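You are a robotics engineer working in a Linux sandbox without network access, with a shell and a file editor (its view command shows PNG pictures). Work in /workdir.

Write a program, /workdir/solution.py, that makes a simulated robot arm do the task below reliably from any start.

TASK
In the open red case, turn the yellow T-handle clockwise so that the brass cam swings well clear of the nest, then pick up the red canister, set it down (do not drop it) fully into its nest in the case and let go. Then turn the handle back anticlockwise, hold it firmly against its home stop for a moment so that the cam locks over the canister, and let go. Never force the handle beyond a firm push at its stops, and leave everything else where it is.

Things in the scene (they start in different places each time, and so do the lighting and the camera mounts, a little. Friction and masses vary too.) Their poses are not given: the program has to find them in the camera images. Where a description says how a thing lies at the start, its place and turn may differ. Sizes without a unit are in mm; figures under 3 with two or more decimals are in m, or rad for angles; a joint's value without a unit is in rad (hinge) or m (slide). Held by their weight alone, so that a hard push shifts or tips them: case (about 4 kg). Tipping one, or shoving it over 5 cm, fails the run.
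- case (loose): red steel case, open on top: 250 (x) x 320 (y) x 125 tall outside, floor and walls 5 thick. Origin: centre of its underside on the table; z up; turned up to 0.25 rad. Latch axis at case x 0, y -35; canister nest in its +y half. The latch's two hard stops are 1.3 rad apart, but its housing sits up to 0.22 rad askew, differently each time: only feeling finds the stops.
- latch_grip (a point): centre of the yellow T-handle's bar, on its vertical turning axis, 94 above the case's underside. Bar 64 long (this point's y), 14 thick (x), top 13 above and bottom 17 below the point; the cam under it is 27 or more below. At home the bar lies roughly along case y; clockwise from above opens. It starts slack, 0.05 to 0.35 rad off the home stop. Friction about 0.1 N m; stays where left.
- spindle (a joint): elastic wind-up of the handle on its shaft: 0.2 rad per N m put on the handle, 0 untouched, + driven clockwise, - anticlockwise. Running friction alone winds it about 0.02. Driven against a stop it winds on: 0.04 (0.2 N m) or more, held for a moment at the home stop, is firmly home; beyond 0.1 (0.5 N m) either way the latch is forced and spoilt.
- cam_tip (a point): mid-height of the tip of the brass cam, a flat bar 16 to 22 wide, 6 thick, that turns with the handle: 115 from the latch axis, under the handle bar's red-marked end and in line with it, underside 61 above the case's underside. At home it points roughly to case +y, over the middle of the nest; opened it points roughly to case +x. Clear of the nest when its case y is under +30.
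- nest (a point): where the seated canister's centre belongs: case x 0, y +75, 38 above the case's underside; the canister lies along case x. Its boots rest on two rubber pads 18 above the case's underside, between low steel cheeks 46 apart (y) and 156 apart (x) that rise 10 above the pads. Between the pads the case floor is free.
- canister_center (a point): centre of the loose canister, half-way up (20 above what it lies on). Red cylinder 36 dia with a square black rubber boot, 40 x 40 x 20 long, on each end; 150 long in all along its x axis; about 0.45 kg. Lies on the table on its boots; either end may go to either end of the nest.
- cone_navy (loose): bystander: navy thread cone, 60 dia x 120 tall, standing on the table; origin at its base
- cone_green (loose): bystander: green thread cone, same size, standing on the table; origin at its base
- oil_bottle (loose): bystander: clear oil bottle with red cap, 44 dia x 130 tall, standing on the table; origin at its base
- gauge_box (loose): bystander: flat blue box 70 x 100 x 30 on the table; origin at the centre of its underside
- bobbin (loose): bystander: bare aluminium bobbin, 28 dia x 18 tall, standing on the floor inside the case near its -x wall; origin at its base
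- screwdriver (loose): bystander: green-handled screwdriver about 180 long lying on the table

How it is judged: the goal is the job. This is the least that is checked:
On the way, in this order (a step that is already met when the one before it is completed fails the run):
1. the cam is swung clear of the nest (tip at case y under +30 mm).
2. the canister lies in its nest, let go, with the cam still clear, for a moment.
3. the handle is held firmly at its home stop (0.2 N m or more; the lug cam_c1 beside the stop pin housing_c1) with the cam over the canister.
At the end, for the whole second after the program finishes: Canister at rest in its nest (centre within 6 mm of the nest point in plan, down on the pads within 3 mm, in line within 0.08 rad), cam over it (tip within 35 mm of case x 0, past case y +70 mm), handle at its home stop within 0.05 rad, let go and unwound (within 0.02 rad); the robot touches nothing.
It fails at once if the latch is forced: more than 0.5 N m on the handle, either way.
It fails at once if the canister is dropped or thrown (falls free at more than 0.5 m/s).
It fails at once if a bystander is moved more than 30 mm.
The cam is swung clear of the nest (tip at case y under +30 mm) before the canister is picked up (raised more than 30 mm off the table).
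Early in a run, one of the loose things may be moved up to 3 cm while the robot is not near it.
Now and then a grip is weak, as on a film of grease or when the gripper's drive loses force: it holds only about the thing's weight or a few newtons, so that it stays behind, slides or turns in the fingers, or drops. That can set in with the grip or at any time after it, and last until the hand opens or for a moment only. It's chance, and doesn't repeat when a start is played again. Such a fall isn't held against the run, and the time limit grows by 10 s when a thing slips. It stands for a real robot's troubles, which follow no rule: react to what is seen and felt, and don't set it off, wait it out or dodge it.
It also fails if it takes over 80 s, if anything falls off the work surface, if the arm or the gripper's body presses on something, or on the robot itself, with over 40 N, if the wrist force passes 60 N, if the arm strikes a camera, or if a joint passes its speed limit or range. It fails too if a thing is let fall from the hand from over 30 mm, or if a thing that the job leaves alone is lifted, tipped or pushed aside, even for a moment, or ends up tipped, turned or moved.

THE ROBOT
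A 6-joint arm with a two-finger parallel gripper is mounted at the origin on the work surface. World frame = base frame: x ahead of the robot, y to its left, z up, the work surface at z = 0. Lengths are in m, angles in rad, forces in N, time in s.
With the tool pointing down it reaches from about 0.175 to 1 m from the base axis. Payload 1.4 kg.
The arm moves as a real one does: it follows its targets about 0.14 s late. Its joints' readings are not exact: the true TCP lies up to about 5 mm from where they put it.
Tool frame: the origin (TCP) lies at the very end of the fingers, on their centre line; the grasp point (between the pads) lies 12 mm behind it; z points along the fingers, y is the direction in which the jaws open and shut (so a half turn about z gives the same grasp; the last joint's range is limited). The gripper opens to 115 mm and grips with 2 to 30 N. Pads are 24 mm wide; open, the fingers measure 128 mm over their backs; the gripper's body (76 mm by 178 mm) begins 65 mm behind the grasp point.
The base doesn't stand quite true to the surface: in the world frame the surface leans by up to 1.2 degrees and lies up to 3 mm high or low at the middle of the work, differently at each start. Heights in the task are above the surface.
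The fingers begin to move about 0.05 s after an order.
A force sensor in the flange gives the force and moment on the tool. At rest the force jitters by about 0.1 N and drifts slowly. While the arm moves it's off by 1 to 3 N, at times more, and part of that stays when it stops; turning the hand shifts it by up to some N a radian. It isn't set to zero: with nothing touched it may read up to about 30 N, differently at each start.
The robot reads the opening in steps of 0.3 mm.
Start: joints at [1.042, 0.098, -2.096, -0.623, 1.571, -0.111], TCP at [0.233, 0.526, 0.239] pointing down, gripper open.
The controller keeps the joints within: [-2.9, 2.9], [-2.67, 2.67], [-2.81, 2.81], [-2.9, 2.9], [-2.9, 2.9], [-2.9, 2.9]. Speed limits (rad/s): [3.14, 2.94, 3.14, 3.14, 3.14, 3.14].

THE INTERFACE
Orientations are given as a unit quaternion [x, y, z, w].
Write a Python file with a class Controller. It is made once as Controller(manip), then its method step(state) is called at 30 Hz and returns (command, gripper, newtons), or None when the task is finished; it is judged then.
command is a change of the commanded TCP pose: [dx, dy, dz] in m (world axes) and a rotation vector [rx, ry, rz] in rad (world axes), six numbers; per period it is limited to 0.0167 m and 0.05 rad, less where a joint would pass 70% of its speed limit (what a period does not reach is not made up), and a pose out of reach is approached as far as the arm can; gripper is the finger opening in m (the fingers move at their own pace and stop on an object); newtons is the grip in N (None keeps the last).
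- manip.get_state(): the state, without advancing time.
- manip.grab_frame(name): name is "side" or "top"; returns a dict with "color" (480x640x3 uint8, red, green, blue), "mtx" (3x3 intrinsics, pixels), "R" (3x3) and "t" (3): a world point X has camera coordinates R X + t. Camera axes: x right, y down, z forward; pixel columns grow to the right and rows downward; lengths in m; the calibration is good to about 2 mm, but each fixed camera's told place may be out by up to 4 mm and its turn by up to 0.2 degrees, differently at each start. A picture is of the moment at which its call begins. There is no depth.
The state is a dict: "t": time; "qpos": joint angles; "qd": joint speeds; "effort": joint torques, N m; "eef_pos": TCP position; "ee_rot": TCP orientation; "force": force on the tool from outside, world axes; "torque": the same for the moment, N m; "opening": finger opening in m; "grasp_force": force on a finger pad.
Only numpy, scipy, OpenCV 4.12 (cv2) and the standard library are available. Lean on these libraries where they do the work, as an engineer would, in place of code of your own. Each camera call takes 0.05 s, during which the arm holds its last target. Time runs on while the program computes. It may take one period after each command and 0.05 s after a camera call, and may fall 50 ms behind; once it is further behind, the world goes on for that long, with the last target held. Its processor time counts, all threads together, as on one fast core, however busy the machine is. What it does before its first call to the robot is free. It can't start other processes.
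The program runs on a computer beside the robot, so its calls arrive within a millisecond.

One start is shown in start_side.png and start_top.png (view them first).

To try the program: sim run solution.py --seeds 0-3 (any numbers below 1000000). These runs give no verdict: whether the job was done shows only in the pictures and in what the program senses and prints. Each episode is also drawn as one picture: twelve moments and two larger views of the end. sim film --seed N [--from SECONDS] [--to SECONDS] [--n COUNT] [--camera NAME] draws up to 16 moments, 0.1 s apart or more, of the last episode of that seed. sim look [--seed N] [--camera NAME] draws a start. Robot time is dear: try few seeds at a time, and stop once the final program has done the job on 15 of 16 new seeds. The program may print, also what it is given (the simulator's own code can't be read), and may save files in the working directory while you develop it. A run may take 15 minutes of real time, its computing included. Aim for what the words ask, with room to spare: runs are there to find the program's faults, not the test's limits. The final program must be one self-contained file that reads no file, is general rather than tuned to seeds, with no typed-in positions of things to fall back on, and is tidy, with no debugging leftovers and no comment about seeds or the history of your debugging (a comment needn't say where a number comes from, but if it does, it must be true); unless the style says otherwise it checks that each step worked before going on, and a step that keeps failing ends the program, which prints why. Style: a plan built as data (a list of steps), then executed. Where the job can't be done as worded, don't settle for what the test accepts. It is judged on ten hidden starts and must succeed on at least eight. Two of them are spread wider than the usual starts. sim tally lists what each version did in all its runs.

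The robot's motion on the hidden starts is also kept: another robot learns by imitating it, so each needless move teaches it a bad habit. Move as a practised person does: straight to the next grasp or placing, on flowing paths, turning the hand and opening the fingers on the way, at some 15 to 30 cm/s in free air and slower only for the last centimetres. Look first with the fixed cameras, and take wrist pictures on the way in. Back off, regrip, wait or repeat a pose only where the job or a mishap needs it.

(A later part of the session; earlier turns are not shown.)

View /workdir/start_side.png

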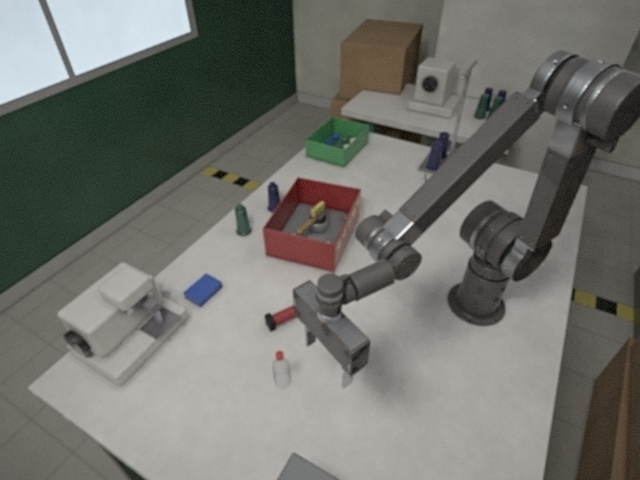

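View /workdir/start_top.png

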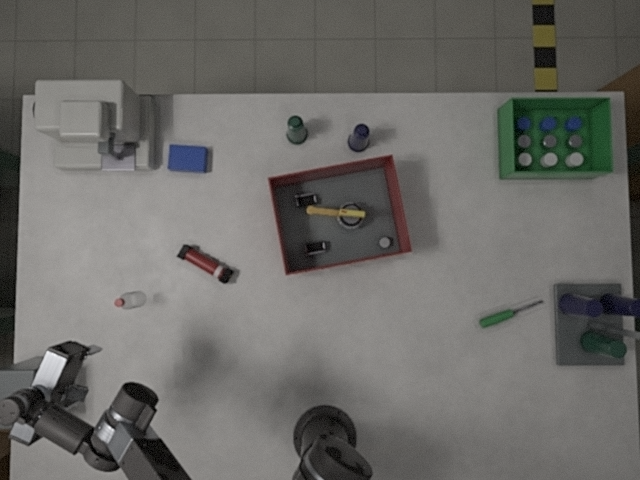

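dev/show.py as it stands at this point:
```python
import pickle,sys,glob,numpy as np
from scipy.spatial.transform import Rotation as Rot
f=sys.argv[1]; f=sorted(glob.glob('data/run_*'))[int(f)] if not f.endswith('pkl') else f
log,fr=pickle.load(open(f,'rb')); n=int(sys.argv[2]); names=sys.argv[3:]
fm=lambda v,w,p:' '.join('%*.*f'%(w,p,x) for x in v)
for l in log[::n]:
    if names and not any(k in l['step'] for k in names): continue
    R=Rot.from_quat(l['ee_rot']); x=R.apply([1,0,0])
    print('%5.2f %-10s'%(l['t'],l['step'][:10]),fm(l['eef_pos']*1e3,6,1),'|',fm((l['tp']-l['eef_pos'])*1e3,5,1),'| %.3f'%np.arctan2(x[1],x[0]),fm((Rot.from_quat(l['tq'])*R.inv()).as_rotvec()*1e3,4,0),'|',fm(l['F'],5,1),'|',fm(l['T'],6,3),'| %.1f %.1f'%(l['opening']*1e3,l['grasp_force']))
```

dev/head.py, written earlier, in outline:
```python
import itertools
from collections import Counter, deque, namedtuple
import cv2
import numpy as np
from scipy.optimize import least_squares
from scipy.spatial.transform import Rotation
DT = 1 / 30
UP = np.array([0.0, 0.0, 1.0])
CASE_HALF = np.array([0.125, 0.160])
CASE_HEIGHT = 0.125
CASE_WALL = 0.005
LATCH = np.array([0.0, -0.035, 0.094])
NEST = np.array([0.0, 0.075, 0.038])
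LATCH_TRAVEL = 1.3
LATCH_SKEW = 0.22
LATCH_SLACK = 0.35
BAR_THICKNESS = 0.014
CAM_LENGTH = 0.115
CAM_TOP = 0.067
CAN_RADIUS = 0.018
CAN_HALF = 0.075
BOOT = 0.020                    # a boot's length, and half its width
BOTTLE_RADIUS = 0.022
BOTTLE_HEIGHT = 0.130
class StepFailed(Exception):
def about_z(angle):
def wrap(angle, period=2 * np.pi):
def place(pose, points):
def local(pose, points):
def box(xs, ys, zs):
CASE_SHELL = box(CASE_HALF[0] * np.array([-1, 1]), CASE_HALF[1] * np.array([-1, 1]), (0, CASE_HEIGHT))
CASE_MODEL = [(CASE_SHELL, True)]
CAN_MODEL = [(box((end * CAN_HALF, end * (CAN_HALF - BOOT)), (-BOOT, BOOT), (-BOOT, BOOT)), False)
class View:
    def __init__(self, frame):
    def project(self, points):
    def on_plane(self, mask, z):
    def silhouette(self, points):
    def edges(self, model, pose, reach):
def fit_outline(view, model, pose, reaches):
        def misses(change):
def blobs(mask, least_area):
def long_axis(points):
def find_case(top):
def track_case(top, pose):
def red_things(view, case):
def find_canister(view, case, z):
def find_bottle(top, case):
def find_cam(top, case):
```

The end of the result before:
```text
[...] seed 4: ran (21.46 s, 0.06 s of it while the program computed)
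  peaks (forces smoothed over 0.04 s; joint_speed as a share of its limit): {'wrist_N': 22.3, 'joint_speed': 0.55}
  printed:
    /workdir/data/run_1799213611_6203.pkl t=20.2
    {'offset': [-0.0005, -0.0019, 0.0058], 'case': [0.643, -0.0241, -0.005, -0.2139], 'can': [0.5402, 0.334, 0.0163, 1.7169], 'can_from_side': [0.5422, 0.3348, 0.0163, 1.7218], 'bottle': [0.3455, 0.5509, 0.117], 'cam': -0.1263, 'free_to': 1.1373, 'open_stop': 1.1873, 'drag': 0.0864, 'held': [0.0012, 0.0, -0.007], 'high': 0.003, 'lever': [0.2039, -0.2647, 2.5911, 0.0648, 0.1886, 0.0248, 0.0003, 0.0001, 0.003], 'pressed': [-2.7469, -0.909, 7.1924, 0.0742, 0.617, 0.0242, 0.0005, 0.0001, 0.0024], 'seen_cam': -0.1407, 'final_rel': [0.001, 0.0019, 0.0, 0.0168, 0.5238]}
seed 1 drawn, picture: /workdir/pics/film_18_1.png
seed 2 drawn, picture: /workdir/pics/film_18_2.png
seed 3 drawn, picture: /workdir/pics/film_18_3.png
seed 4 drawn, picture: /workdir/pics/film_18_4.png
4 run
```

```bash
cd /workdir; D=data/run_1799213611; python3 dev/show.py ${D}_6200.pkl 1 grip_h lock | awk '$1>14'; echo; python3 dev/show.py ${D}_6199.pkl 1  | awk '$1>12.2&&$1<14.4'; echo; python3 dev/show.py ${D}_6201.pkl 1 | awk '$1>8.4'
```

```text
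16.11 grip_handl  642.9   -7.1   87.1 |   0.1  -1.0  -4.7 | 0.253   -1    1   -0 |  -0.2  -0.3   0.2 |  0.006 -0.008  0.004 | 51.9 0.0
16.14 grip_handl  643.1   -7.1   86.2 |  -0.2  -1.0  -3.7 | 0.253   -1    1   -0 |  -0.0   0.2   0.0 |  0.003  0.008 -0.004 | 51.9 0.0
16.18 grip_handl  643.3   -7.1   85.5 |  -0.4  -1.0  -3.0 | 0.253   -0    2   -0 |  -0.2   0.6   0.4 |  0.008 -0.003  0.008 | 51.6 0.0
16.21 grip_handl  643.5   -7.1   85.0 |  -0.5  -0.9  -2.5 | 0.253   -0    3   -0 |  -0.2   0.3   0.2 |  0.005 -0.006 -0.011 | 48.5 0.0
16.24 grip_handl  643.5   -7.1   84.7 |  -0.6  -0.9  -2.2 | 0.253   -0    3   -0 |  -0.2   0.7   0.7 |  0.001  0.011  0.003 | 44.5 0.0
16.27 grip_handl  643.6   -7.2   84.6 |  -0.6  -0.9  -2.2 | 0.253   -0    3   -0 |  -0.0   0.7   0.5 |  0.001  0.009  0.002 | 39.8 0.0
16.31 grip_handl  643.7   -7.2   84.7 |  -0.7  -0.9  -2.2 | 0.253   -0    4   -0 |  -0.1   0.7   0.5 | -0.001  0.015  0.008 | 34.7 0.0
16.34 grip_handl  643.8   -7.2   84.7 |  -0.8  -0.8  -2.3 | 0.253   -0    4   -0 |   0.1   0.4   0.5 | -0.003  0.001 -0.001 | 29.7 0.0
16.38 grip_handl  643.8   -7.2   84.8 |  -0.8  -0.9  -2.3 | 0.253   -0    4   -0 |  -0.1   0.4   0.9 |  0.006  0.003 -0.003 | 24.3 0.0
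16.41 grip_handl  643.8   -7.2   84.8 |  -0.9  -0.8  -2.3 | 0.253   -0    4   -0 |  -0.2   0.4   0.8 |  0.002  0.008 -0.009 | 19.2 0.0
16.44 grip_handl  643.9   -8.2   84.9 |  -0.9   0.1  -2.5 | 0.253    4    4   -0 |   4.1  -9.0  -3.1 | -1.584 -0.749  0.087 | 14.2 6.5
16.48 grip_handl  644.0   -8.4   84.9 |  -1.0   0.2  -2.5 | 0.253    4    5   -0 |   3.4  -4.6  -3.6 | -0.866 -0.668  0.077 | 13.8 20.0
16.51 grip_handl  644.0   -8.5   84.9 |  -1.0   0.2  -2.4 | 0.253    4    5    0 |   2.9  -4.2  -1.9 | -0.767 -0.556  0.073 | 13.8 20.0
16.54 lock        644.0   -8.5   84.9 |  -0.9   0.1  -2.4 | 0.253    3    5    5 |   2.5  -3.7  -0.6 | -0.698 -0.483  0.076 | 13.8 20.0
16.62 lock        644.0   -8.5   84.9 |  -0.9   0.1  -2.4 | 0.253    3    5   14 |   2.4  -3.2  -0.8 | -0.626 -0.427  0.072 | 13.8 20.0
16.66 lock        644.0   -8.5   84.9 |  -0.9   0.1  -2.4 | 0.253    3    5   26 |   2.4  -3.3  -0.8 | -0.672 -0.416  0.063 | 13.8 20.0
16.69 lock        644.0   -8.5   84.9 |  -0.9   0.0  -2.4 | 0.255    3    5   42 |   2.3  -3.9  -0.3 | -0.710 -0.386  0.054 | 13.8 20.0
16.73 lock        644.0   -8.5   84.8 |  -0.9  -0.1  -2.4 | 0.259    2    5   60 |   1.7  -3.3   0.3 | -0.683 -0.321  0.030 | 13.8 20.0
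16.76 lock        644.0   -8.4   84.8 |  -0.8  -0.1  -2.4 | 0.267    2    5   79 |   1.4  -3.7   1.2 | -0.671 -0.202 -0.012 | 13.8 20.0
16.79 lock        644.0   -8.4   84.8 |  -0.8  -0.2  -2.4 | 0.278    2    5   99 |   0.8  -3.4   2.3 | -0.632 -0.090 -0.069 | 13.8 20.0
16.82 lock        644.1   -8.3   84.8 |  -0.8  -0.3  -2.4 | 0.293    1    5  120 |   0.0  -2.8   2.7 | -0.540  0.037 -0.083 | 13.8 20.0
16.86 lock        644.0   -8.3   84.8 |  -0.8  -0.4  -2.3 | 0.312    1    5  138 |  -0.1  -2.2   3.0 | -0.452  0.162 -0.090 | 13.8 20.0
16.89 lock        644.0   -8.2   84.8 |  -0.8  -0.5  -2.3 | 0.335    1    5  151 |  -0.9  -2.2   3.9 | -0.360  0.333 -0.103 | 13.8 20.0
16.93 lock        644.0   -8.1   84.8 |  -0.8  -0.6  -2.3 | 0.363    0    5  160 |  -2.0  -1.5   4.6 | -0.250  0.517 -0.096 | 13.8 20.0
16.96 lock        644.0   -8.0   84.7 |  -0.9  -0.7  -2.3 | 0.393   -0    5  166 |  -3.2  -1.1   5.9 | -0.114  0.746 -0.099 | 13.8 20.0
16.99 lock        644.0   -7.9   84.7 |  -0.9  -0.9  -2.3 | 0.426   -1    5  170 |  -4.5  -0.4   6.6 | -0.002  0.905 -0.110 | 13.8 20.0
17.02 lock        643.9   -7.7   84.7 |  -0.9  -1.0  -2.3 | 0.460   -1    5  173 |  -5.1   0.2   7.5 |  0.116  1.057 -0.113 | 13.8 20.0
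17.06 lock        643.9   -7.6   84.7 |  -1.0  -1.1  -2.2 | 0.495   -2    5  174 |  -6.6   0.7   8.1 |  0.264  1.274 -0.110 | 13.8 20.0
17.09 lock        643.9   -7.5   84.6 |  -1.1  -1.2  -2.2 | 0.531   -2    4  175 |  -7.6   1.5   9.0 |  0.401  1.505 -0.114 | 13.8 20.1
17.12 lock        643.9   -7.4   84.6 |  -1.2  -1.3  -2.2 | 0.567   -3    4  176 |  -8.9   2.7  10.7 |  0.533  1.713 -0.109 | 13.8 20.1
17.16 lock        643.8   -7.3   84.6 |  -1.3  -1.4  -2.2 | 0.603   -3    4  176 |  -9.5   3.2  12.1 |  0.653  1.923 -0.127 | 13.8 20.1
17.19 lock        643.8   -7.2   84.6 |  -1.2  -1.4  -2.1 | 0.640   -4    4  140 | -10.0   3.9  11.5 |  0.732  1.920 -0.123 | 13.8 20.1

12.21 carry       552.9   56.5   74.2 |   1.3  -1.4 -19.4 | -0.206    1   -5    0 |   1.6   4.2 -15.1 |  0.842 -0.441 -0.001 | 35.4 30.0
12.24 carry       552.5   56.5   68.4 |   1.7  -1.4 -15.9 | -0.206    1   -6    0 |   1.3   4.5 -15.6 |  0.830 -0.429 -0.003 | 35.4 30.0
12.28 carry       552.4   56.5   63.6 |   1.8  -1.4 -13.1 | -0.206    1   -6    0 |   1.4   4.1 -14.3 |  0.818 -0.451 -0.004 | 35.4 30.0
12.31 carry       552.4   56.5   59.7 |   1.8  -1.4 -10.9 | -0.205    1   -6   -0 |   1.4   4.7 -14.6 |  0.836 -0.450 -0.007 | 35.4 30.0
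12.34 carry       552.4   56.5   56.6 |   1.8  -1.4  -9.1 | -0.205    1   -6   -0 |   1.2   4.7 -14.3 |  0.829 -0.446  0.001 | 35.4 30.0
12.38 carry       552.5   56.5   54.2 |   1.7  -1.4  -7.8 | -0.205    1   -5   -0 |   0.8   5.1 -14.4 |  0.832 -0.441 -0.005 | 35.4 30.0
12.41 carry       552.7   56.5   52.3 |   1.5  -1.4  -7.0 | -0.205    1   -4   -0 |   0.6   5.0 -14.1 |  0.845 -0.452 -0.006 | 35.4 30.0
12.44 carry       553.1   56.5   50.9 |   1.1  -1.4  -5.9 | -0.205    1   -2   -1 |   1.2   4.8 -14.0 |  0.839 -0.439 -0.002 | 35.4 30.0
12.47 set_down    553.5   56.5   49.8 |   0.6  -1.4  -5.3 | -0.205    1   -0   -1 |  -0.2  -0.2   0.3 | -0.003 -0.003  0.006 | 35.4 30.0
12.51 set_down    554.0   56.5   49.0 |   0.2  -1.4  -4.9 | -0.205    1    1   -1 |   0.2  -0.3   0.4 |  0.018 -0.012 -0.004 | 35.4 30.0
12.54 set_down    554.3   56.4   48.3 |  -0.1  -1.3  -4.6 | -0.205    1    2   -1 |  -0.1  -0.0   0.3 |  0.017 -0.020 -0.002 | 35.4 30.0
12.57 set_down    554.6   56.3   47.8 |  -0.4  -1.2  -4.5 | -0.205    1    3   -1 |   0.1   0.1   0.2 |  0.007 -0.019 -0.013 | 35.4 30.0
12.61 set_down    554.8   56.3   47.3 |  -0.6  -1.2  -4.5 | -0.205    1    3   -0 |  -0.2  -0.4   0.1 |  0.011 -0.010 -0.007 | 35.4 30.0
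12.64 set_down    554.9   56.2   46.9 |  -0.7  -1.1  -4.5 | -0.205    1    4   -0 |  -0.6  -0.4   0.9 |  0.008 -0.006  0.000 | 35.4 30.0
12.68 set_down    555.0   56.1   46.6 |  -0.8  -1.0  -4.6 | -0.205    1    4   -0 |  -0.3  -0.1   0.8 |  0.010 -0.013 -0.009 | 35.4 30.0
12.71 set_down    555.1   56.1   46.2 |  -0.9  -1.0  -4.7 | -0.205    1    4   -0 |  -0.1  -0.3   1.0 | -0.001 -0.008 -0.009 | 35.4 30.0
12.74 set_down    555.1   56.0   45.8 |  -0.9  -0.9  -4.6 | -0.205    1    5   -0 |  -0.1   0.1   0.8 |  0.014 -0.008  0.002 | 35.4 30.0
12.78 set_down    555.1   56.0   45.3 |  -0.9  -0.9  -4.6 | -0.206    1    5    0 |   0.0   0.4   0.6 | -0.004 -0.009 -0.006 | 35.4 30.0
12.81 set_down    555.1   55.9   44.8 |  -0.9  -0.8  -4.5 | -0.206    1    4    0 |  -0.3   0.0   0.9 |  0.006 -0.013 -0.009 | 35.4 30.0
12.84 set_down    555.0   55.9   44.2 |  -0.8  -0.8  -4.3 | -0.206    1    4    0 |  -0.0   0.3   0.9 |  0.002  0.001 -0.007 | 35.4 30.0
12.88 set_down    554.9   55.9   43.6 |  -0.8  -0.8  -4.2 | -0.206    1    4    0 |  -0.3   0.2   0.8 |  0.004 -0.013 -0.008 | 35.4 30.0
12.91 set_down    554.9   55.8   43.0 |  -0.7  -0.7  -4.0 | -0.206    1    4    0 |   0.0   0.0   0.4 |  0.003 -0.001 -0.002 | 35.4 30.0
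12.94 set_down    554.8   55.8   42.4 |  -0.6  -0.7  -3.9 | -0.206    1    3    0 |  -0.1  -0.2   0.8 |  0.014 -0.003 -0.010 | 35.4 30.0
12.97 set_down    554.8   55.8   41.9 |  -0.6  -0.7  -3.7 | -0.206    1    3    0 |  -0.5   0.2   1.3 |  0.038 -0.003  0.015 | 35.4 30.0
13.01 set_down    554.8   55.8   41.4 |  -0.6  -0.7  -3.7 | -0.206    1    3    0 |  -0.8   0.4   2.1 |  0.076  0.025  0.025 | 35.4 30.0
13.04 set_down    554.9   55.8   41.1 |  -0.7  -0.7  -3.5 | -0.206    1    4    0 |  -1.2   0.4   3.1 |  0.087  0.043  0.034 | 35.4 30.0
13.07 set_down    554.9   55.9   40.6 |  -0.7  -0.8  -3.1 | -0.206    1    4    0 |  -0.4  -0.0   2.1 |  0.065  0.006  0.021 | 35.7 10.0
13.11 set_down    554.9   55.9   40.1 |  -0.7  -0.8  -2.8 | -0.206    1    4    0 |  -0.5   0.1   2.6 |  0.099  0.013  0.039 | 35.7 10.0
13.14 set_down    554.8   55.8   39.7 |  -0.7  -0.7  -2.5 | -0.206    1    3    0 |  -1.0   0.2   2.6 |  0.081  0.036  0.023 | 35.7 10.0
13.18 set_down    554.8   55.9   39.3 |  -0.6  -0.8  -2.3 | -0.206    1    3    0 |  -1.1   0.1   2.6 |  0.100  0.035  0.038 | 35.7 10.0
13.21 set_down    554.7   55.9   39.0 |  -0.5  -0.8  -2.1 | -0.206    1    3    0 |  -1.1   0.3   2.3 |  0.117  0.036  0.033 | 35.7 10.0
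13.24 set_down    554.7   55.9   38.7 |  -0.5  -0.8  -2.0 | -0.206    1    3    0 |  -1.4   0.4   2.2 |  0.130  0.034  0.030 | 35.7 10.0
13.28 set_down    554.7   55.9   38.6 |  -0.5  -0.8  -1.9 | -0.206    0    3    0 |  -1.0   0.7   2.8 |  0.118  0.027  0.041 | 35.7 10.0
13.31 set_down    554.7   55.9   38.5 |  -0.5  -0.8  -2.0 | -0.206    1    3    0 |  -1.3   0.5   2.6 |  0.119  0.038  0.041 | 35.7 10.0
13.34 set_down    554.7   55.9   38.4 |  -0.5  -0.8  -2.0 | -0.206    1    3    0 |  -1.0   0.3   2.7 |  0.120  0.032  0.038 | 35.7 10.0
13.38 set_down    554.7   55.9   38.3 |  -0.5  -0.8  -2.0 | -0.206    1    3    0 |  -1.1   0.4   2.7 |  0.113  0.041  0.027 | 35.7 10.0
13.41 set_down    554.7   55.9   38.2 |  -0.5  -0.8  -2.1 | -0.206    1    3    0 |  -1.1   0.2   2.5 |  0.099  0.033  0.032 | 35.7 10.0
13.44 set_down    554.7   55.9   38.1 |  -0.5  -0.8  -2.1 | -0.206    1    3    0 |  -1.2   0.2   2.7 |  0.108  0.038  0.037 | 35.7 10.0
13.47 set_down    554.7   55.9   37.9 |  -0.5  -0.8  -2.1 | -0.206    1    3    0 |  -1.0   0.2   2.4 |  0.118  0.039  0.037 | 35.7 10.0
13.51 set_down    554.7   55.9   37.8 |  -0.5  -0.8  -2.1 | -0.206    1    3    0 |  -1.3   0.5   2.8 |  0.109  0.039  0.038 | 35.7 10.0
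13.54 set_down    554.7   55.9   37.6 |  -0.5  -0.8  -2.0 | -0.206    1    3    0 |  -1.5   0.4   2.7 |  0.126  0.030  0.048 | 35.7 10.0
13.57 set_down    554.7   55.9   37.5 |  -0.5  -0.8  -2.0 | -0.206    1    3    0 |  -1.3   0.4   2.4 |  0.139  0.036  0.047 | 35.7 10.0
13.61 set_down    554.7   55.9   37.3 |  -0.5  -0.8  -2.0 | -0.206    1    3    0 |  -1.3   0.4   2.5 |  0.145  0.051  0.052 | 35.7 10.0
13.64 set_down    554.6   55.9   37.2 |  -0.5  -0.8  -2.0 | -0.206    0    3    0 |  -0.8   0.6   2.5 |  0.132  0.033  0.058 | 35.7 10.0
13.68 set_down    554.6   55.9   37.0 |  -0.4  -0.8  -1.9 | -0.206    0    3    0 |  -0.8   0.6   2.6 |  0.152  0.043  0.056 | 35.7 10.0
13.71 release     554.6   55.9   36.9 |   0.0   0.0   0.0 | -0.206    1    3    0 |  -1.3   0.6   2.6 |  0.156  0.051  0.059 | 35.7 10.0
13.74 release     554.6   55.9   36.7 |   0.0   0.0   0.2 | -0.206    0    3    0 |  -1.0   0.6   2.3 |  0.157  0.039  0.060 | 35.7 10.0
13.78 release     554.7   55.8   36.6 |  -0.0   0.0   0.2 | -0.206    1    3    0 |   0.0   0.3   5.7 |  0.101 -0.023  0.008 | 36.4 0.0
13.81 release     555.1   55.8   36.9 |  -0.4   0.1  -0.1 | -0.206    1    3    0 |   0.0   0.1   6.2 |  0.096 -0.061 -0.008 | 39.1 0.0
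13.84 release     555.5   55.8   37.3 |  -0.8   0.1  -0.4 | -0.206    1    4    1 |   0.1  -0.3   5.5 |  0.103 -0.054  0.009 | 43.1 0.0
13.88 return_to_  555.9   55.7   37.7 |  -1.3   0.1  -0.2 | -0.206    1    5    1 |   0.1  -0.2   0.5 | -0.015 -0.027 -0.021 | 47.5 0.0
13.91 return_to_  556.1   55.7   38.0 |  -1.5   0.2   0.6 | -0.207    1    5    1 |   0.2  -0.2   0.6 | -0.010 -0.031 -0.018 | 49.9 0.0
13.94 return_to_  556.1   55.7   38.2 |  -1.5   0.2   2.6 | -0.207    1    5    1 |   0.4  -0.2   0.3 | -0.016 -0.014 -0.022 | 50.9 0.0
13.97 return_to_  556.0   55.7   38.4 |  -1.4   0.1   5.6 | -0.207    1    5    1 |   0.1  -0.2   0.1 | -0.011 -0.010 -0.007 | 51.6 0.0
14.01 return_to_  555.9   55.7   38.7 |  -1.3   0.1   9.2 | -0.207    1    4    1 |  -0.2  -0.5  -0.0 | -0.009 -0.032 -0.013 | 51.6 0.0
14.04 return_to_  555.8   55.8   39.4 |  -1.1   0.1  13.5 | -0.207    1    3    1 |   0.2   0.0  -0.2 | -0.004 -0.033 -0.025 | 51.9 0.0
14.07 return_to_  555.5   55.9   40.6 |  -0.9   0.0  18.0 | -0.207    1    2    1 |   0.5  -0.3  -0.1 | -0.018 -0.035 -0.019 | 51.9 0.0
14.11 return_to_  555.2   55.9   42.5 |  -0.5  -0.1  22.8 | -0.207    1    0    1 |   1.0  -0.3  -0.4 | -0.007 -0.029 -0.018 | 51.9 0.0
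14.14 return_to_  554.8   56.0   45.4 |  -0.2  -0.1  27.4 | -0.207    1   -1    1 |   0.8  -0.1  -0.1 | -0.014 -0.012 -0.017 | 51.9 0.0
14.18 return_to_  554.5   56.1   49.3 |   0.1  -0.5  32.0 | -0.207    1   -2    1 |   0.6  -0.1  -0.5 |  0.000 -0.026 -0.012 | 51.9 0.0
14.21 return_to_  554.3   56.2   54.2 |   0.1  -1.4  36.3 | -0.206    0   -3    2 |  -0.3  -0.1  -0.9 | -0.004 -0.028 -0.015 | 51.9 0.0
14.24 return_to_  554.3   56.2   60.1 |  -0.2  -3.1  39.5 | -0.206   -2   -3   11 |  -0.4  -0.3  -0.8 | -0.005 -0.027 -0.013 | 51.9 0.0
14.28 return_to_  554.2   56.2   66.9 |  -0.7  -5.7  41.6 | -0.206   -6   -3   29 |  -0.2  -0.2  -1.1 | -0.003 -0.025 -0.020 | 51.9 0.0
14.31 return_to_  554.2   56.1   74.6 |  -1.4  -9.1  41.8 | -0.205  -12   -3   52 |   1.3   0.7  -1.2 |  0.004 -0.030 -0.028 | 51.9 0.0
14.34 return_to_  553.9   55.7   83.0 |  -2.1 -12.8  40.2 | -0.200  -17   -3   74 |   0.7   0.7  -1.6 |  0.020 -0.030 -0.017 | 51.9 0.0
14.38 return_to_  553.6   54.6   91.8 |  -2.8 -16.6  36.9 | -0.190  -22   -2   93 |   1.1  -0.1  -0.7 |  0.026 -0.020 -0.028 | 51.9 0.0

 8.41 reach_cani  452.8  317.2  165.6 |  -2.2  42.4 -12.9 | 1.388   -1    4   17 |   0.3  -1.0   0.1 | -0.015 -0.013  0.008 | 66.1 0.0
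 8.44 reach_cani  452.5  326.5  165.1 |  -2.2  39.3 -17.3 | 1.392   -2    4   16 |   0.5  -0.1   0.3 | -0.007  0.002  0.005 | 66.1 0.0
 8.47 reach_cani  452.3  335.7  163.9 |  -2.3  35.5 -21.9 | 1.396   -2    5   15 |   0.4  -0.2   0.7 |  0.012  0.009  0.000 | 66.1 0.0
 8.51 reach_cani  452.2  344.6  162.0 |  -2.4  31.1 -26.8 | 1.400   -3    6   13 |   0.9  -0.0   0.5 |  0.018  0.004 -0.000 | 66.1 0.0
 8.54 reach_cani  452.1  352.8  159.1 |  -2.5  26.6 -31.9 | 1.404   -4    7   11 |   0.7   0.1   0.3 |  0.024  0.005 -0.005 | 66.1 0.0
 8.57 reach_cani  451.9  360.1  155.2 |  -2.5  22.0 -36.9 | 1.408   -4    7    9 |   1.1   0.3   0.5 |  0.037 -0.007 -0.010 | 66.1 0.0
 8.61 reach_cani  451.6  366.5  150.2 |  -2.4  17.2 -41.1 | 1.411   -5    7    6 |   0.6   0.4   0.4 |  0.032 -0.003 -0.006 | 66.1 0.0
 8.64 reach_cani  451.4  372.0  144.2 |  -2.1  12.5 -44.3 | 1.413   -5    7    4 |   0.1   1.1   0.5 |  0.044 -0.005 -0.011 | 66.1 0.0
 8.68 reach_cani  451.1  376.5  137.1 |  -1.9   8.2 -46.6 | 1.416   -5    7    1 |   0.3   0.7   1.2 |  0.042 -0.002 -0.006 | 66.1 0.0
 8.71 reach_cani  450.9  380.0  129.1 |  -1.6   4.7 -47.9 | 1.417   -5    7   -0 |   0.5   0.9   0.1 |  0.041  0.004 -0.008 | 66.1 0.0
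 8.74 reach_cani  450.6  382.5  120.3 |  -1.4   2.2 -48.5 | 1.418   -5    6   -1 |   0.0   1.1   0.0 |  0.049  0.015 -0.006 | 66.1 0.0
 8.78 reach_cani  450.4  384.1  111.1 |  -1.1   0.5 -48.4 | 1.419   -4    5   -2 |  -0.1   1.2  -0.0 |  0.042 -0.009 -0.002 | 66.1 0.0
 8.81 reach_cani  450.2  385.0  101.6 |  -1.0  -0.4 -47.1 | 1.419   -4    5   -2 |   0.3   0.0   0.3 |  0.029 -0.009 -0.003 | 66.1 0.0
 8.84 reach_cani  450.1  385.5   92.1 |  -0.9  -0.8 -44.9 | 1.419   -3    4   -2 |  -0.5   0.8  -0.2 |  0.021 -0.007 -0.003 | 66.1 0.0
 8.88 reach_cani  449.9  385.5   82.5 |  -0.7  -0.9 -41.8 | 1.419   -3    3   -2 |  -0.2  -0.2  -0.1 |  0.009 -0.010 -0.002 | 66.1 0.0
 8.91 reach_cani  449.7  385.4   73.0 |  -0.4  -0.7 -37.9 | 1.419   -2    2   -2 |   0.4  -0.3  -0.7 |  0.014 -0.017  0.007 | 66.1 0.0
 8.94 reach_cani  449.3  385.1   63.9 |  -0.1  -0.5 -33.5 | 1.418   -1    1   -1 |   1.0  -0.0  -0.6 |  0.006 -0.017  0.002 | 66.1 0.0
 8.97 reach_cani  448.9  384.9   55.5 |   0.3  -0.3 -29.1 | 1.418   -0   -1   -1 |   1.8  -0.3  -0.5 | -0.010 -0.028 -0.005 | 66.1 0.0
 9.01 reach_cani  448.6  384.7   47.7 |   0.6  -0.0 -24.7 | 1.418    0   -2   -1 |   0.9  -0.2  -1.0 | -0.002 -0.020  0.008 | 66.1 0.0
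 9.04 reach_cani  448.3  384.5   40.9 |   1.0   0.2 -20.8 | 1.418    1   -3   -1 |   0.5   1.1  -0.9 | -0.002 -0.019 -0.003 | 66.1 0.0
 9.07 reach_cani  447.9  384.2   34.9 |   1.3   0.4 -17.2 | 1.418    2   -4   -1 |   0.6   0.9  -0.8 | -0.002 -0.016  0.008 | 66.1 0.0
 9.11 reach_cani  447.6  384.0   29.8 |   1.6   0.6 -14.2 | 1.418    2   -5   -1 |   0.8   0.4  -1.1 |  0.003 -0.014 -0.002 | 66.1 0.0
 9.14 reach_cani  447.4  383.9   25.6 |   1.8   0.7 -11.7 | 1.418    2   -5   -1 |   0.4  -0.2  -0.8 | -0.006 -0.004 -0.004 | 66.1 0.0
 9.18 reach_cani  447.4  383.9   22.3 |   1.8   0.7  -9.9 | 1.418    2   -5   -1 |   0.4   0.0  -0.3 |  0.002 -0.005  0.001 | 66.1 0.0
 9.21 reach_cani  447.7  384.1   19.7 |   1.5   0.5  -8.6 | 1.418    1   -4   -1 |  -0.1   0.1  -0.2 | -0.005 -0.005  0.003 | 66.1 0.0
 9.24 reach_cani  448.1  384.4   17.8 |   1.2   0.3  -7.7 | 1.418    1   -3   -1 |  -0.0   0.1  -0.3 |  0.003 -0.009  0.002 | 66.1 0.0
 9.28 reach_cani  448.5  384.6   16.3 |   0.7   0.0  -6.8 | 1.418   -0   -1   -1 |  -0.3  -0.2  -0.5 | -0.010 -0.011  0.006 | 66.1 0.0
 9.31 set_depth   448.8  384.9   15.0 |   0.4  -0.2  -5.9 | 1.418   -1   -0   -1 |  -0.1   0.1   0.2 |  0.007  0.001  0.001 | 66.1 0.0
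 9.34 set_depth   449.2  385.1   13.9 |   0.1  -0.4  -5.3 | 1.418   -1    1   -1 |  -0.3   0.0  -0.0 |  0.000 -0.001 -0.011 | 66.1 0.0
 9.38 set_depth   449.4  385.2   13.0 |  -0.2  -0.6  -4.8 | 1.418   -2    1   -1 |  -0.1   0.2  -0.1 | -0.002 -0.004 -0.000 | 66.1 0.0
 9.41 set_depth   449.5  385.3   12.2 |  -0.2  -0.6  -4.5 | 1.418   -2    2   -1 |   0.2   0.2  -0.1 | -0.001 -0.013 -0.006 | 66.1 0.0
 9.44 set_depth   449.5  385.3   11.6 |  -0.3  -0.6  -4.2 | 1.418   -2    2   -1 |   0.1   0.1   0.1 |  0.008  0.002 -0.012 | 66.1 0.0
 9.47 set_depth   449.5  385.3   11.0 |  -0.3  -0.7  -4.1 | 1.418   -2    2   -1 |   0.1  -0.2   0.2 | -0.005  0.005 -0.006 | 66.1 0.0
 9.51 set_depth   449.5  385.3   10.5 |  -0.3  -0.7  -4.0 | 1.418   -2    2   -1 |   0.5   0.1   0.4 | -0.001 -0.003 -0.009 | 66.1 0.0
 9.54 set_depth   449.5  385.3   10.0 |  -0.3  -0.7  -4.0 | 1.418   -2    2   -1 |   0.3   0.1   0.3 |  0.001 -0.003 -0.003 | 66.1 0.0
 9.57 set_depth   449.5  385.3    9.6 |  -0.3  -0.7  -3.9 | 1.418   -2    2   -1 |   0.3   0.1   0.5 |  0.004 -0.010 -0.011 | 66.1 0.0
 9.61 set_depth   449.5  385.3    9.0 |  -0.3  -0.7  -3.8 | 1.418   -2    2   -1 |   0.0   0.0   0.4 | -0.001  0.010  0.003 | 66.1 0.0
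 9.64 set_depth   449.5  385.3    8.5 |  -0.3  -0.6  -3.8 | 1.418   -2    2   -1 |   0.1   0.5   0.2 | -0.001  0.004 -0.002 | 66.1 0.0
 9.68 set_depth   449.5  385.3    8.0 |  -0.2  -0.6  -3.6 | 1.418   -2    2   -1 |   0.3  -0.1   0.2 | -0.005 -0.005 -0.010 | 66.1 0.0
 9.71 set_depth   449.4  385.2    7.4 |  -0.2  -0.6  -3.5 | 1.418   -2    2   -1 |   0.1  -0.0   0.5 | -0.004 -0.004 -0.004 | 66.1 0.0
 9.74 set_depth   449.4  385.2    6.8 |  -0.1  -0.6  -3.4 | 1.417   -2    1   -0 |   0.4  -0.1   0.4 |  0.001 -0.005 -0.007 | 66.1 0.0
 9.78 set_depth   449.3  385.2    6.3 |  -0.1  -0.5  -3.2 | 1.417   -2    1   -0 |   0.2   0.3   0.5 | -0.002  0.001  0.003 | 66.1 0.0
 9.81 set_depth   449.3  385.1    5.7 |  -0.1  -0.5  -3.1 | 1.417   -2    1   -0 |   0.2   0.1   0.1 | -0.002 -0.006 -0.007 | 66.1 0.0
 9.84 set_depth   449.3  385.1    5.1 |  -0.0  -0.4  -2.9 | 1.417   -1    1   -0 |   0.3   0.1   0.2 |  0.005  0.003 -0.008 | 66.1 0.0
 9.88 set_depth   449.3  385.0    4.6 |  -0.0  -0.4  -2.9 | 1.417   -1    1   -0 |   0.1   0.1   0.2 | -0.000  0.008 -0.003 | 66.1 0.0
 9.91 set_depth   449.3  384.9    4.1 |  -0.0  -0.3  -2.8 | 1.417   -1    1   -0 |   0.3   0.1   0.6 | -0.004  0.001 -0.004 | 66.1 0.0
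 9.94 set_depth   449.3  384.9    3.6 |  -0.1  -0.3  -2.7 | 1.417   -1    1   -0 |   0.3   0.1   0.8 |  0.006 -0.008  0.003 | 66.1 0.0
 9.97 set_depth   449.3  384.9    3.1 |  -0.0  -0.2  -2.7 | 1.417   -1    0   -0 |   0.2   0.3   0.1 |  0.005  0.002  0.005 | 66.1 0.0
10.01 set_depth   449.3  384.8    2.7 |  -0.1  -0.2  -2.7 | 1.417   -1    0   -0 |   0.3   0.1   0.3 |  0.004 -0.009  0.007 | 66.1 0.0
10.04 set_depth   449.3  384.8    2.2 |  -0.1  -0.2  -2.6 | 1.417   -1    0    0 |   0.2   0.6   0.2 |  0.007 -0.006 -0.006 | 66.1 0.0
10.07 set_depth   449.4  384.9    2.0 |  -0.2  -0.2   8.9 | 1.416   -1    1    1 |  -6.3  -3.3  11.6 | -0.766  1.076 -0.087 | 66.1 5.8
10.11 set_depth   449.5  384.9    1.8 |  -0.2  -0.3   9.0 | 1.416   -2    2    1 | -13.9  -8.1  22.5 | -1.682  2.300 -0.181 | 66.1 11.5
10.14 set_depth   449.5  384.9    1.9 |  -0.2  -0.3   8.9 | 1.416   -2    2    1 | -11.4  -6.7  18.5 | -1.369  1.828 -0.145 | 65.7 9.4
10.18 grip_canis  449.2  384.8    2.5 |   1.8  -0.4   8.3 | 1.416   -1   -0    1 |   6.7   3.8 -11.2 |  0.768 -1.070  0.084 | 66.1 0.0
10.21 grip_canis  448.9  384.5    4.0 |   4.0  -0.4   6.8 | 1.416    0   -2    1 |   6.4   3.6 -11.3 |  0.739 -1.036  0.080 | 66.1 0.0
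10.24 grip_canis  449.0  384.5    6.2 |   5.6  -0.7   4.6 | 1.416    0   -2    1 |   6.5   2.8 -11.3 |  0.755 -1.008  0.074 | 65.4 0.0
10.28 grip_canis  449.8  384.8    8.5 |   6.4  -1.2   2.4 | 1.417   -1   -0    0 |   6.6   3.4 -10.6 |  0.769 -1.011  0.087 | 62.7 0.0
10.31 grip_canis  450.8  384.8   10.2 |   6.8  -1.4   0.6 | 1.417   -2    1   -0 |   5.4   3.3 -10.7 |  0.758 -1.001  0.080 | 58.3 0.0
10.34 grip_canis  452.0  384.7   11.3 |   6.6  -1.5  -0.5 | 1.417   -2    2   -0 |   5.6   3.4 -10.9 |  0.758 -1.013  0.080 | 53.9 0.0
10.38 grip_canis  453.4  384.5   11.8 |   6.0  -1.4  -1.0 | 1.417   -3    2   -0 |   5.8   3.9 -11.1 |  0.754 -1.015  0.088 | 48.9 0.0
10.41 grip_canis  455.1  384.3   12.2 |   4.9  -1.3  -1.4 | 1.417   -3    2    0 |   5.8   3.8 -11.3 |  0.759 -1.020  0.083 | 43.5 0.0
10.44 grip_canis  456.0  384.5   12.3 |   3.7  -1.5  -1.5 | 1.417   -5   -0    0 |  -4.3   2.8  -0.5 |  0.697  1.103  0.128 | 38.8 5.1
10.47 grip_canis  457.3  384.6   12.4 |   2.4  -1.5  -1.6 | 1.417   -5    0    0 |   0.0   3.6  -5.3 |  0.818  0.273  0.069 | 36.1 5.0
10.51 grip_canis  458.3  384.6   12.4 |   1.3  -1.5  -1.6 | 1.417   -5    0    0 |  -1.8   3.2  -1.9 |  0.714  0.705  0.094 | 35.4 30.0
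10.54 grip_canis  459.0  384.6   12.4 |   0.6  -1.5  -1.6 | 1.417   -5    0    0 |  -5.6   1.6   5.0 |  0.405  1.630  0.148 | 35.4 30.0
10.57 carry       459.2  384.6   12.4 |   0.4  -1.6  -0.9 | 1.417   -6   -0    0 |  -7.7   0.6   7.3 |  0.230  2.008  0.165 | 35.4 30.0
10.66 carry       459.3  384.5   12.3 |   0.3  -1.4   0.4 | 1.417   -5    0   -0 |   3.1   4.7  -8.7 |  0.903 -0.574 -0.021 | 35.4 30.0
10.69 carry       459.6  384.0   12.2 |   0.0  -1.0   2.9 | 1.417   -3    1   -0 |   4.1   4.6 -10.4 |  0.945 -0.702  0.004 | 35.7 14.6
10.72 carry       459.6  383.9   12.1 |   0.0  -0.8   6.2 | 1.417   -3    0    0 |   4.4   4.6 -10.1 |  0.943 -0.658  0.013 | 35.7 12.3
10.76 carry       459.5  383.6   12.0 |   0.1  -0.6  10.3 | 1.417   -2   -0    0 |   5.1   5.2 -10.7 |  0.996 -0.850  0.013 | 35.7 11.8
10.79 carry       459.4  383.1   12.2 |   0.2  -0.1  15.1 | 1.417   -0   -1    0 |   6.3   4.5 -12.5 |  0.836 -1.137  0.021 | 35.7 11.7
10.82 carry       459.4  382.7   13.0 |   0.2   0.4  20.1 | 1.417    1   -2    0 |   7.0   4.0 -12.7 |  0.736 -1.274  0.057 | 35.7 11.7
10.86 carry       459.3  382.4   14.9 |   0.3   0.6  25.0 | 1.416    2   -3    1 |   8.0   3.9 -13.2 |  0.726 -1.298  0.066 | 35.7 11.7
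10.89 carry       459.5  382.3   17.9 |   0.1   0.8  29.6 | 1.416    3   -3    1 |   8.7   3.2 -11.8 |  0.672 -1.491  0.071 | 35.4 11.6
10.93 carry       460.0  382.4   22.5 |  -0.4   0.6  33.5 | 1.416    2   -2    1 |   7.9   3.1  -5.2 |  0.687 -1.279  0.093 | 32.7 11.9
10.96 carry       460.8  383.1   28.6 |  -1.2  -0.1  27.4 | 1.416   -1    0    1 |   6.7   4.4  -6.0 |  0.815 -0.990  0.077 | 24.6 3.4
```

```bash
cd /workdir; D=data/run_1799213611; python3 dev/show.py ${D}_6200.pkl 2 grip_h swing leave| awk '$1<8'; cat > dev/ax.py <<'E'
import pickle,sys,glob,numpy as np
from scipy.spatial.transform import Rotation as Rot
np.set_printoptions(precision=2,suppress=True,linewidth=200)
for f in sorted(glob.glob('data/run_*'))[int(sys.argv[1]):]:
    log,fr=pickle.load(open(f,'rb')); print(f)
    for nm in('swing','lock'):
        L=[l for l in log if nm in l['step']]
        if len(L)<35: continue
        P=np.array([l['eef_pos'][:2] for l in L])*1e3; R=Rot.from_quat([l['ee_rot'] for l in L]); X=R.apply([1,0,0])[:,:2]; Y=R.apply([0,1,0])[:,:2]
        F=np.array([l['F'][:2] for l in L])
        c=np.linalg.lstsq(Y,(Y*P).sum(1),rcond=None)[0]
        A=np.vstack([np.c_[np.ones(len(P)),0*P[:,0],X[:,0]],np.c_[0*P[:,0],np.ones(len(P)),X[:,1]]]); b=np.r_[P[:,0],P[:,1]]
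        c2=np.linalg.lstsq(A,b,rcond=None)[0]
        c3=np.linalg.lstsq(np.c_[Y,(Y*F).sum(1)],(Y*P).sum(1),rcond=None)[0]
        print(' ',nm,c,'res',np.std((Y*(P-c)).sum(1)).round(2),'rigid',c2,np.std(A@c2-b).round(2),'flex',c3,'first/last',P[0],P[-1],'Fmax',np.abs(F).max())
E
python3 dev/ax.py 0
```

```text
 3.30 grip_handl  643.6   -3.0   90.7 |  -0.4   0.1  -4.7 | 1.388   -2    2    1 |  -0.5  -0.4   0.3 | -0.002 -0.014 -0.000 | 45.8 0.0
 3.37 grip_handl  643.8   -2.8   89.2 |  -0.6  -0.0  -3.2 | 1.388   -2    2    1 |  -0.5   0.1   0.3 |  0.005 -0.011  0.001 | 42.5 0.0
 3.43 grip_handl  643.8   -2.7   88.5 |  -0.6  -0.2  -2.5 | 1.389   -2    2    1 |  -0.3   0.0   0.4 |  0.008 -0.009 -0.004 | 33.7 0.0
 3.50 grip_handl  643.9   -2.5   88.5 |  -0.7  -0.4  -2.5 | 1.389   -2    2    0 |  -0.1   0.3   0.2 |  0.005 -0.006 -0.002 | 23.6 0.0
 3.57 grip_handl  644.5   -2.5   88.9 |  -1.1  -0.4  -2.9 | 1.389   -2    4    0 |  11.5  -2.0  -9.2 | -0.283 -1.911  0.021 | 14.2 5.4
 3.63 grip_handl  644.4   -2.4   88.7 |  -1.0  -0.5  -2.7 | 1.389   -2    4    0 |   2.1  -0.1   1.3 | -0.015 -0.004 -0.064 | 13.8 20.1
 3.70 swing_open  644.4   -2.4   88.6 |  -1.0  -0.5  -2.6 | 1.389   -2    4  -13 |   1.6  -0.5   2.5 | -0.040  0.050 -0.060 | 13.8 20.1
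 3.77 swing_open  644.4   -2.4   88.6 |  -1.0  -0.5  -2.6 | 1.387   -2    4  -42 |   1.1  -0.1   3.3 | -0.058  0.130 -0.034 | 13.8 20.1
 3.83 swing_open  644.6   -2.4   88.6 |  -1.1  -0.5  -2.6 | 1.375   -2    4  -79 |   0.9  -0.5   4.3 | -0.088  0.159  0.025 | 13.8 20.1
 3.90 swing_open  644.7   -2.4   88.6 |  -1.2  -0.6  -2.6 | 1.350   -2    4 -120 |   1.7  -1.1   4.6 | -0.170 -0.073  0.112 | 13.8 20.1
 3.97 swing_open  645.0   -2.5   88.6 |  -1.3  -0.5  -2.6 | 1.307   -1    5 -151 |   5.2  -1.9   1.1 | -0.305 -0.693  0.145 | 13.8 20.1
 4.03 swing_open  645.3   -2.6   88.7 |  -1.5  -0.5  -2.7 | 1.250   -1    5 -167 |   8.8  -2.4  -2.1 | -0.476 -1.408  0.179 | 13.8 20.0
 4.10 swing_open  645.5   -2.7   88.7 |  -1.4  -0.5  -2.7 | 1.183   -1    5 -173 |   7.2  -2.9   0.2 | -0.481 -1.076  0.162 | 13.8 20.0
 4.17 swing_open  645.7   -2.8   88.7 |  -1.4  -0.4  -2.7 | 1.112   -0    6 -176 |   7.7  -3.5  -0.5 | -0.577 -1.147  0.164 | 13.8 20.0
 4.23 swing_open  645.9   -2.9   88.7 |  -1.4  -0.4  -2.7 | 1.040    0    6 -177 |   8.5  -4.7  -0.3 | -0.697 -1.167  0.158 | 13.8 20.0
 4.30 swing_open  646.1   -3.1   88.7 |  -1.4  -0.4  -2.7 | 0.967    1    6 -178 |   8.0  -4.8   0.0 | -0.786 -1.045  0.146 | 13.8 20.0
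 4.37 swing_open  646.3   -3.2   88.7 |  -1.4  -0.4  -2.7 | 0.894    2    6 -178 |   8.2  -6.0   1.0 | -0.918 -1.041  0.148 | 13.8 20.0
 4.43 swing_open  646.4   -3.4   88.7 |  -1.3  -0.4  -2.7 | 0.821    2    6 -175 |   7.9  -6.7   0.4 | -1.045 -1.014  0.147 | 13.8 20.0
 4.50 swing_open  646.6   -3.6   88.7 |  -1.3  -0.4  -2.7 | 0.748    3    6 -156 |   7.4  -6.8   1.4 | -1.123 -0.875  0.131 | 13.8 20.0
 4.57 swing_open  646.8   -3.8   88.7 |  -1.3  -0.3  -2.7 | 0.679    3    6 -129 |   7.8  -7.5   0.7 | -1.188 -0.856  0.138 | 13.8 20.0
 4.63 swing_open  647.0   -4.1   88.7 |  -1.3  -0.3  -2.7 | 0.621    3    6 -102 |   7.8  -7.7   0.8 | -1.222 -0.794  0.121 | 13.8 20.0
 4.70 swing_open  647.2   -4.4   88.7 |  -1.3  -0.2  -2.7 | 0.575    4    6  -78 |   7.0  -8.7   0.3 | -1.275 -0.778  0.126 | 13.8 20.0
 4.77 swing_open  647.4   -4.6   88.7 |  -1.3  -0.2  -2.7 | 0.539    4    6  -60 |   6.8  -8.1   0.9 | -1.295 -0.734  0.122 | 13.8 20.0
 4.83 swing_open  647.6   -4.9   88.7 |  -1.3  -0.2  -2.7 | 0.511    4    7  -49 |   6.2  -8.3   1.6 | -1.286 -0.598  0.115 | 13.8 20.0
 4.90 swing_open  647.7   -5.1   88.7 |  -1.3  -0.2  -2.7 | 0.490    4    7  -44 |   5.4  -8.2   2.1 | -1.238 -0.488  0.106 | 13.8 20.0
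 4.97 swing_open  647.8   -5.3   88.7 |  -1.3  -0.2  -2.7 | 0.471    4    6  -42 |   4.9  -8.6   2.1 | -1.205 -0.372  0.100 | 13.8 20.0
 5.03 swing_open  647.9   -5.4   88.7 |  -1.2  -0.3  -2.7 | 0.454    4    6  -41 |   4.6  -8.0   2.9 | -1.170 -0.295  0.104 | 13.8 20.0
 5.10 swing_open  648.0   -5.6   88.6 |  -1.2  -0.3  -2.6 | 0.437    4    6  -41 |   4.7  -7.1   2.5 | -1.108 -0.284  0.099 | 13.8 20.0
 5.17 swing_open  648.2   -5.7   88.7 |  -1.2  -0.4  -2.7 | 0.420    4    6  -41 |   4.1  -7.3   3.3 | -1.085 -0.201  0.096 | 13.8 20.0
 5.23 swing_open  648.2   -5.9   88.7 |  -1.2  -0.4  -2.7 | 0.403    4    6  -41 |   4.0  -6.6   3.3 | -1.054 -0.163  0.105 | 13.8 20.0
 5.30 swing_open  648.3   -6.0   88.6 |  -1.2  -0.4  -2.6 | 0.387    3    6  -41 |   3.7  -7.5   3.5 | -1.023 -0.139  0.094 | 13.8 20.0
 5.37 swing_open  648.4   -6.2   88.6 |  -1.2  -0.5  -2.6 | 0.370    4    6  -41 |   3.5  -7.3   3.8 | -0.996 -0.103  0.091 | 13.8 20.0
 5.43 swing_open  648.5   -6.3   88.6 |  -1.2  -0.5  -2.6 | 0.354    3    6  -41 |   3.3  -7.7   3.7 | -1.005 -0.029  0.085 | 13.8 20.0
 5.50 swing_open  648.6   -6.5   88.6 |  -1.2  -0.6  -2.6 | 0.337    3    6  -41 |   2.9  -7.6   4.0 | -0.986  0.022  0.072 | 13.8 20.0
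 5.57 swing_open  648.6   -6.7   88.6 |  -1.1  -0.6  -2.6 | 0.320    3    6  -41 |   3.5  -6.8   4.4 | -0.945  0.036  0.081 | 13.8 20.0
 5.63 swing_open  648.7   -6.8   88.6 |  -1.1  -0.6  -2.6 | 0.303    3    6  -41 |   3.0  -7.1   4.7 | -0.992  0.032  0.078 | 13.8 20.0
 5.70 swing_open  648.8   -7.0   88.6 |  -1.2  -0.6  -2.6 | 0.287    3    6  -41 |   2.2  -7.4   5.0 | -0.987  0.134  0.077 | 13.8 20.0
 5.77 swing_open  648.9   -7.2   88.6 |  -1.2  -0.7  -2.6 | 0.270    3    6  -41 |   2.1  -7.2   5.2 | -0.931  0.131  0.080 | 13.8 20.0
 5.83 swing_open  648.9   -7.3   88.6 |  -1.2  -0.7  -2.6 | 0.253    3    6  -41 |   2.2  -7.2   5.6 | -0.929  0.178  0.073 | 13.8 20.0
 5.90 swing_open  649.0   -7.5   88.6 |  -1.2  -0.7  -2.6 | 0.237    3    6  -41 |   1.9  -6.8   5.4 | -0.912  0.157  0.132 | 13.8 20.0
 5.97 swing_open  649.0   -7.6   88.6 |  -1.2  -0.6  -2.6 | 0.220    3    6   42 |   1.6  -7.0   5.2 | -0.932  0.120  0.194 | 13.8 20.0
 6.03 swing_open  649.1   -7.7   88.5 |  -1.3  -0.5  -2.5 | 0.221    2    6   41 |   1.2  -6.9   6.7 | -0.768  0.301  0.165 | 13.8 20.0
 6.10 swing_open  649.0   -7.5   88.5 |  -1.2  -0.7  -2.5 | 0.242    2    6   20 |   0.9  -5.3   6.8 | -0.597  0.391  0.072 | 13.8 20.0
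 6.17 leave_hand  649.0   -7.4   88.5 |  -1.3  -0.8  -2.5 | 0.254    1    6    9 |   0.6  -5.4   6.8 | -0.520  0.405  0.006 | 13.8 20.0
data/run_1799213316_5359.pkl
  swing [ 538.59 -131.85] res 0.22 rigid [ 538.56 -131.84    2.75] 0.16 flex [ 538.92 -132.43   -0.15] first/last [ 540.01 -129.42] [ 541.25 -132.54] Fmax 5.0599677436479515
  lock [ 535.73 -132.23] res 0.1 rigid [ 535.7  -132.27    3.06] 0.09 flex [ 535.55 -132.24   -0.06] first/last [ 538.89 -132.22] [ 537.43 -129.68] Fmax 6.178085414864821
data/run_1799213611_6199.pkl
  swing [531.53 -53.28] res 0.22 rigid [531.53 -53.31   3.04] 0.18 flex [532.04 -53.57  -0.1 ] first/last [532.34 -50.39] [534.71 -52.9 ] Fmax 7.207668834007277
data/run_1799213611_6200.pkl
  swing [642.89  -8.22] res 0.54 rigid [642.85  -8.24   5.98] 0.4 flex [643.63  -9.83  -0.2 ] first/last [644.41  -2.4 ] [649.04  -7.53] Fmax 8.8344856187863
data/run_1799213611_6201.pkl
  swing [476.57 -74.58] res 0.04 rigid [476.52 -74.57  -0.92] 0.06 flex [476.46 -74.58  -0.04] first/last [476.55 -75.42] [475.57 -74.75] Fmax 6.063827352756411
data/run_1799213611_6203.pkl
  swing [635.04 -60.31] res 0.29 rigid [634.98 -60.29   2.09] 0.22 flex [635.18 -60.67  -0.09] first/last [636.09 -58.3 ] [637.04 -60.35] Fmax 7.470288798010638
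  lock [634.1  -60.69] res 0.11 rigid [634.09 -60.68   1.73] 0.11 flex [634.03 -60.52  -0.04] first/last [635.64 -60.22] [634.   -58.73] Fmax 7.734065679028042
```

```bash
cd /workdir; cat > dev/cs.py <<'E'
import pickle,sys,glob
sys.path.insert(0,'dev')
from head import *
np.set_printoptions(precision=1,suppress=True,linewidth=200)
for f in sorted(glob.glob('data/run_*'))[int(sys.argv[1]):]:
    log,fr=pickle.load(open(f,'rb')); print(f); c=None
    for n,t,F in fr:
        if n!='top': continue
        v=View(F); c=find_case(v) if c is None else track_case(v,c)
        c2,a=fit_outline(v,CASE_MODEL,c,(3,2))
        k=find_canister(v,c,.02)
        print('  %.1f'%t,c*1e3,round(a,2),place(c,LATCH)[:2]*1e3,None if k is None else k*1e3)
E
python3 dev/cs.py 0; python3 dev/show.py data/run_1799213611_6200.pkl 1 | awk '$1>6.1&&$1<6.8'
```

```text
data/run_1799213316_5359.pkl
  0.1 [ 548.3  -96.4    0.  -243. ] 1.0 [ 539.9 -130.3] [  549.1   416.5    20.  -3121.1]
  2.3 [ 548.3  -96.1    0.  -243.9] 0.89 [ 539.8 -130.1] [  549.1   416.5    20.  -3122.2]
  6.2 [ 550.5  -95.8    0.  -241.6] 0.96 [ 542.2 -129.7] [  551.9   399.1    20.  -3123.6]
  24.1 [ 550.5  -96.     0.  -241. ] 0.96 [ 542.1 -130. ] None
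data/run_1799213611_6199.pkl
  0.1 [ 545.5  -17.6    0.  -205.3] 1.0 [538.4 -51.9] [ 476.   318.1   20.  2366.1]
  2.2 [ 545.4  -17.4    0.  -206.2] 0.91 [538.3 -51.6] [ 490.9  328.4   20.  2364.3]
  6.1 [ 545.7  -17.3    0.  -206.1] 0.96 [538.5 -51.5] [ 491.   328.4   20.  2365.2]
  10.1 [ 545.6  -17.6    0.  -204.6] 0.99 [538.5 -51.9] None
  15.7 [ 545.7  -17.3    0.  -205.2] 0.96 [538.5 -51.6] None
data/run_1799213611_6200.pkl
  0.1 [635.4  31.3   0.  223.3] 0.68 [643.2  -2.9] [  461.8   344.7    20.  -3001.3]
  2.2 [635.9  32.3   0.  225.7] 0.56 [643.7  -1.8] [  462.    344.9    20.  -3001.6]
  6.2 [631.6  33.6   0.  214.3] 0.73 [639.1  -0.6] [  485.    334.6    20.  -3002.5]
  10.9 [631.8  34.    0.  214.8] 0.74 [639.2  -0.2] None
  16.6 [633.6  34.1   0.  215.2] 0.8 [641.1  -0.1] None
data/run_1799213611_6201.pkl
  0.1 [475.5 -40.5   0.   42.5] 0.9 [477.  -75.4] [ 431.2  390.6   20.  1416.3]
  2.2 [475.6 -40.1   0.   41.4] 0.78 [477.1 -75.1] [ 452.2  382.5   20.  1417.8]
  6.2 [476.5 -40.6   0.   43.3] 0.86 [478.1 -75.5] [ 451.9  382.5   20.  1416.4]
  10.6 [476.7 -40.7   0.   43.6] 0.93 [478.2 -75.6] None
data/run_1799213611_6203.pkl
  0.1 [ 644.5  -24.3    0.  -214.2] 0.69 [637.  -58.5] [ 522.1  341.8   20.  1718.8]
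  2.4 [ 642.8  -24.1    0.  -212.3] 0.72 [635.4 -58.3] [ 522.2  341.9   20.  1716.6]
  6.3 [ 641.9  -23.9    0.  -213.3] 0.67 [634.5 -58.1] [ 539.9  333.1   20.  1718.3]
  10.4 [ 644.   -24.2    0.  -213.7] 0.66 [636.6 -58.4] None
  16.3 [ 641.8  -23.7    0.  -212.3] 0.68 [634.4 -57.9] [ 663.2   51.6   20.  2944.3]
  20.1 [ 642.1  -23.9    0.  -212.3] 0.62 [634.7 -58.1] [ 663.3   51.2   20.  2940.7]
 6.13 leave_hand  649.0   -7.5   88.5 |  -1.2  -0.7  -2.5 | 0.249    1    6   13 |   1.2  -5.0   6.5 | -0.551  0.362  0.044 | 13.8 20.0
 6.17 leave_hand  649.0   -7.4   88.5 |  -1.3  -0.8  -2.5 | 0.254    1    6    9 |   0.6  -5.4   6.8 | -0.520  0.405  0.006 | 13.8 20.0
 6.38 leave_hand  647.9   -6.8   86.9 |  -0.2  -1.4  -0.9 | 0.262   -1    1    0 |   1.4  -2.6  -0.0 | -0.020 -0.004 -0.050 | 37.7 0.0
 6.41 reach_cani  647.9   -6.8   86.8 |  -0.1  -1.4  -0.1 | 0.262   -1    1   -0 |   1.5  -2.8   0.0 | -0.023 -0.003 -0.045 | 41.8 0.0
 6.44 reach_cani  647.9   -6.8   86.8 |  -0.1  -1.4   1.0 | 0.263   -1    1   -0 |   1.7  -2.6  -0.1 | -0.030 -0.013 -0.045 | 43.8 0.0
 6.47 reach_cani  647.9   -6.9   86.8 |  -0.1  -1.4   3.2 | 0.263   -1    1   -0 |   1.9  -2.6   0.1 | -0.026  0.004 -0.056 | 45.5 0.0
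 6.51 reach_cani  647.9   -6.9   86.8 |  -0.1  -1.3   6.3 | 0.263   -1    1   -0 |   2.0  -2.8   0.1 | -0.021 -0.021 -0.049 | 48.9 0.0
 6.54 reach_cani  647.8   -6.9   86.8 |  -0.0  -1.3  10.3 | 0.263   -1    1   -1 |   1.7  -2.6  -0.2 | -0.027 -0.018 -0.045 | 53.2 0.0
 6.58 reach_cani  647.5   -6.8   87.1 |   0.3  -1.4  14.9 | 0.263   -1   -1   -1 |   1.7  -2.4  -0.3 | -0.020 -0.002 -0.051 | 58.0 0.0
 6.61 reach_cani  647.0   -6.8   87.9 |   0.8  -1.4  19.9 | 0.263   -1   -2   -1 |   2.0  -2.7  -1.1 | -0.028 -0.012 -0.042 | 62.0 0.0
 6.64 reach_cani  646.5   -6.8   89.6 |   1.2  -1.4  24.8 | 0.263   -1   -4   -1 |   2.0  -2.9  -1.0 | -0.018 -0.011 -0.049 | 64.0 0.0
 6.67 reach_cani  646.1   -6.8   92.4 |   1.4  -0.8  29.6 | 0.263   -2   -5   -1 |   1.6  -3.3  -1.4 | -0.027  0.000 -0.050 | 65.0 0.0
 6.71 reach_cani  645.9   -6.9   96.3 |   1.0   0.6  34.0 | 0.263   -2   -6   -0 |   1.0  -3.7  -0.7 | -0.028  0.005 -0.045 | 65.4 0.0
 6.74 reach_cani  645.9   -6.9  101.5 |  -0.1   3.0  36.8 | 0.263   -1   -6   -1 |   1.9  -3.7  -0.8 | -0.029  0.006 -0.047 | 65.7 0.0
 6.78 reach_cani  646.0   -6.9  107.7 |  -1.7   6.1  37.5 | 0.263   -0   -5   -2 |   1.6  -2.5  -1.7 | -0.026 -0.005 -0.054 | 65.7 0.0
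```

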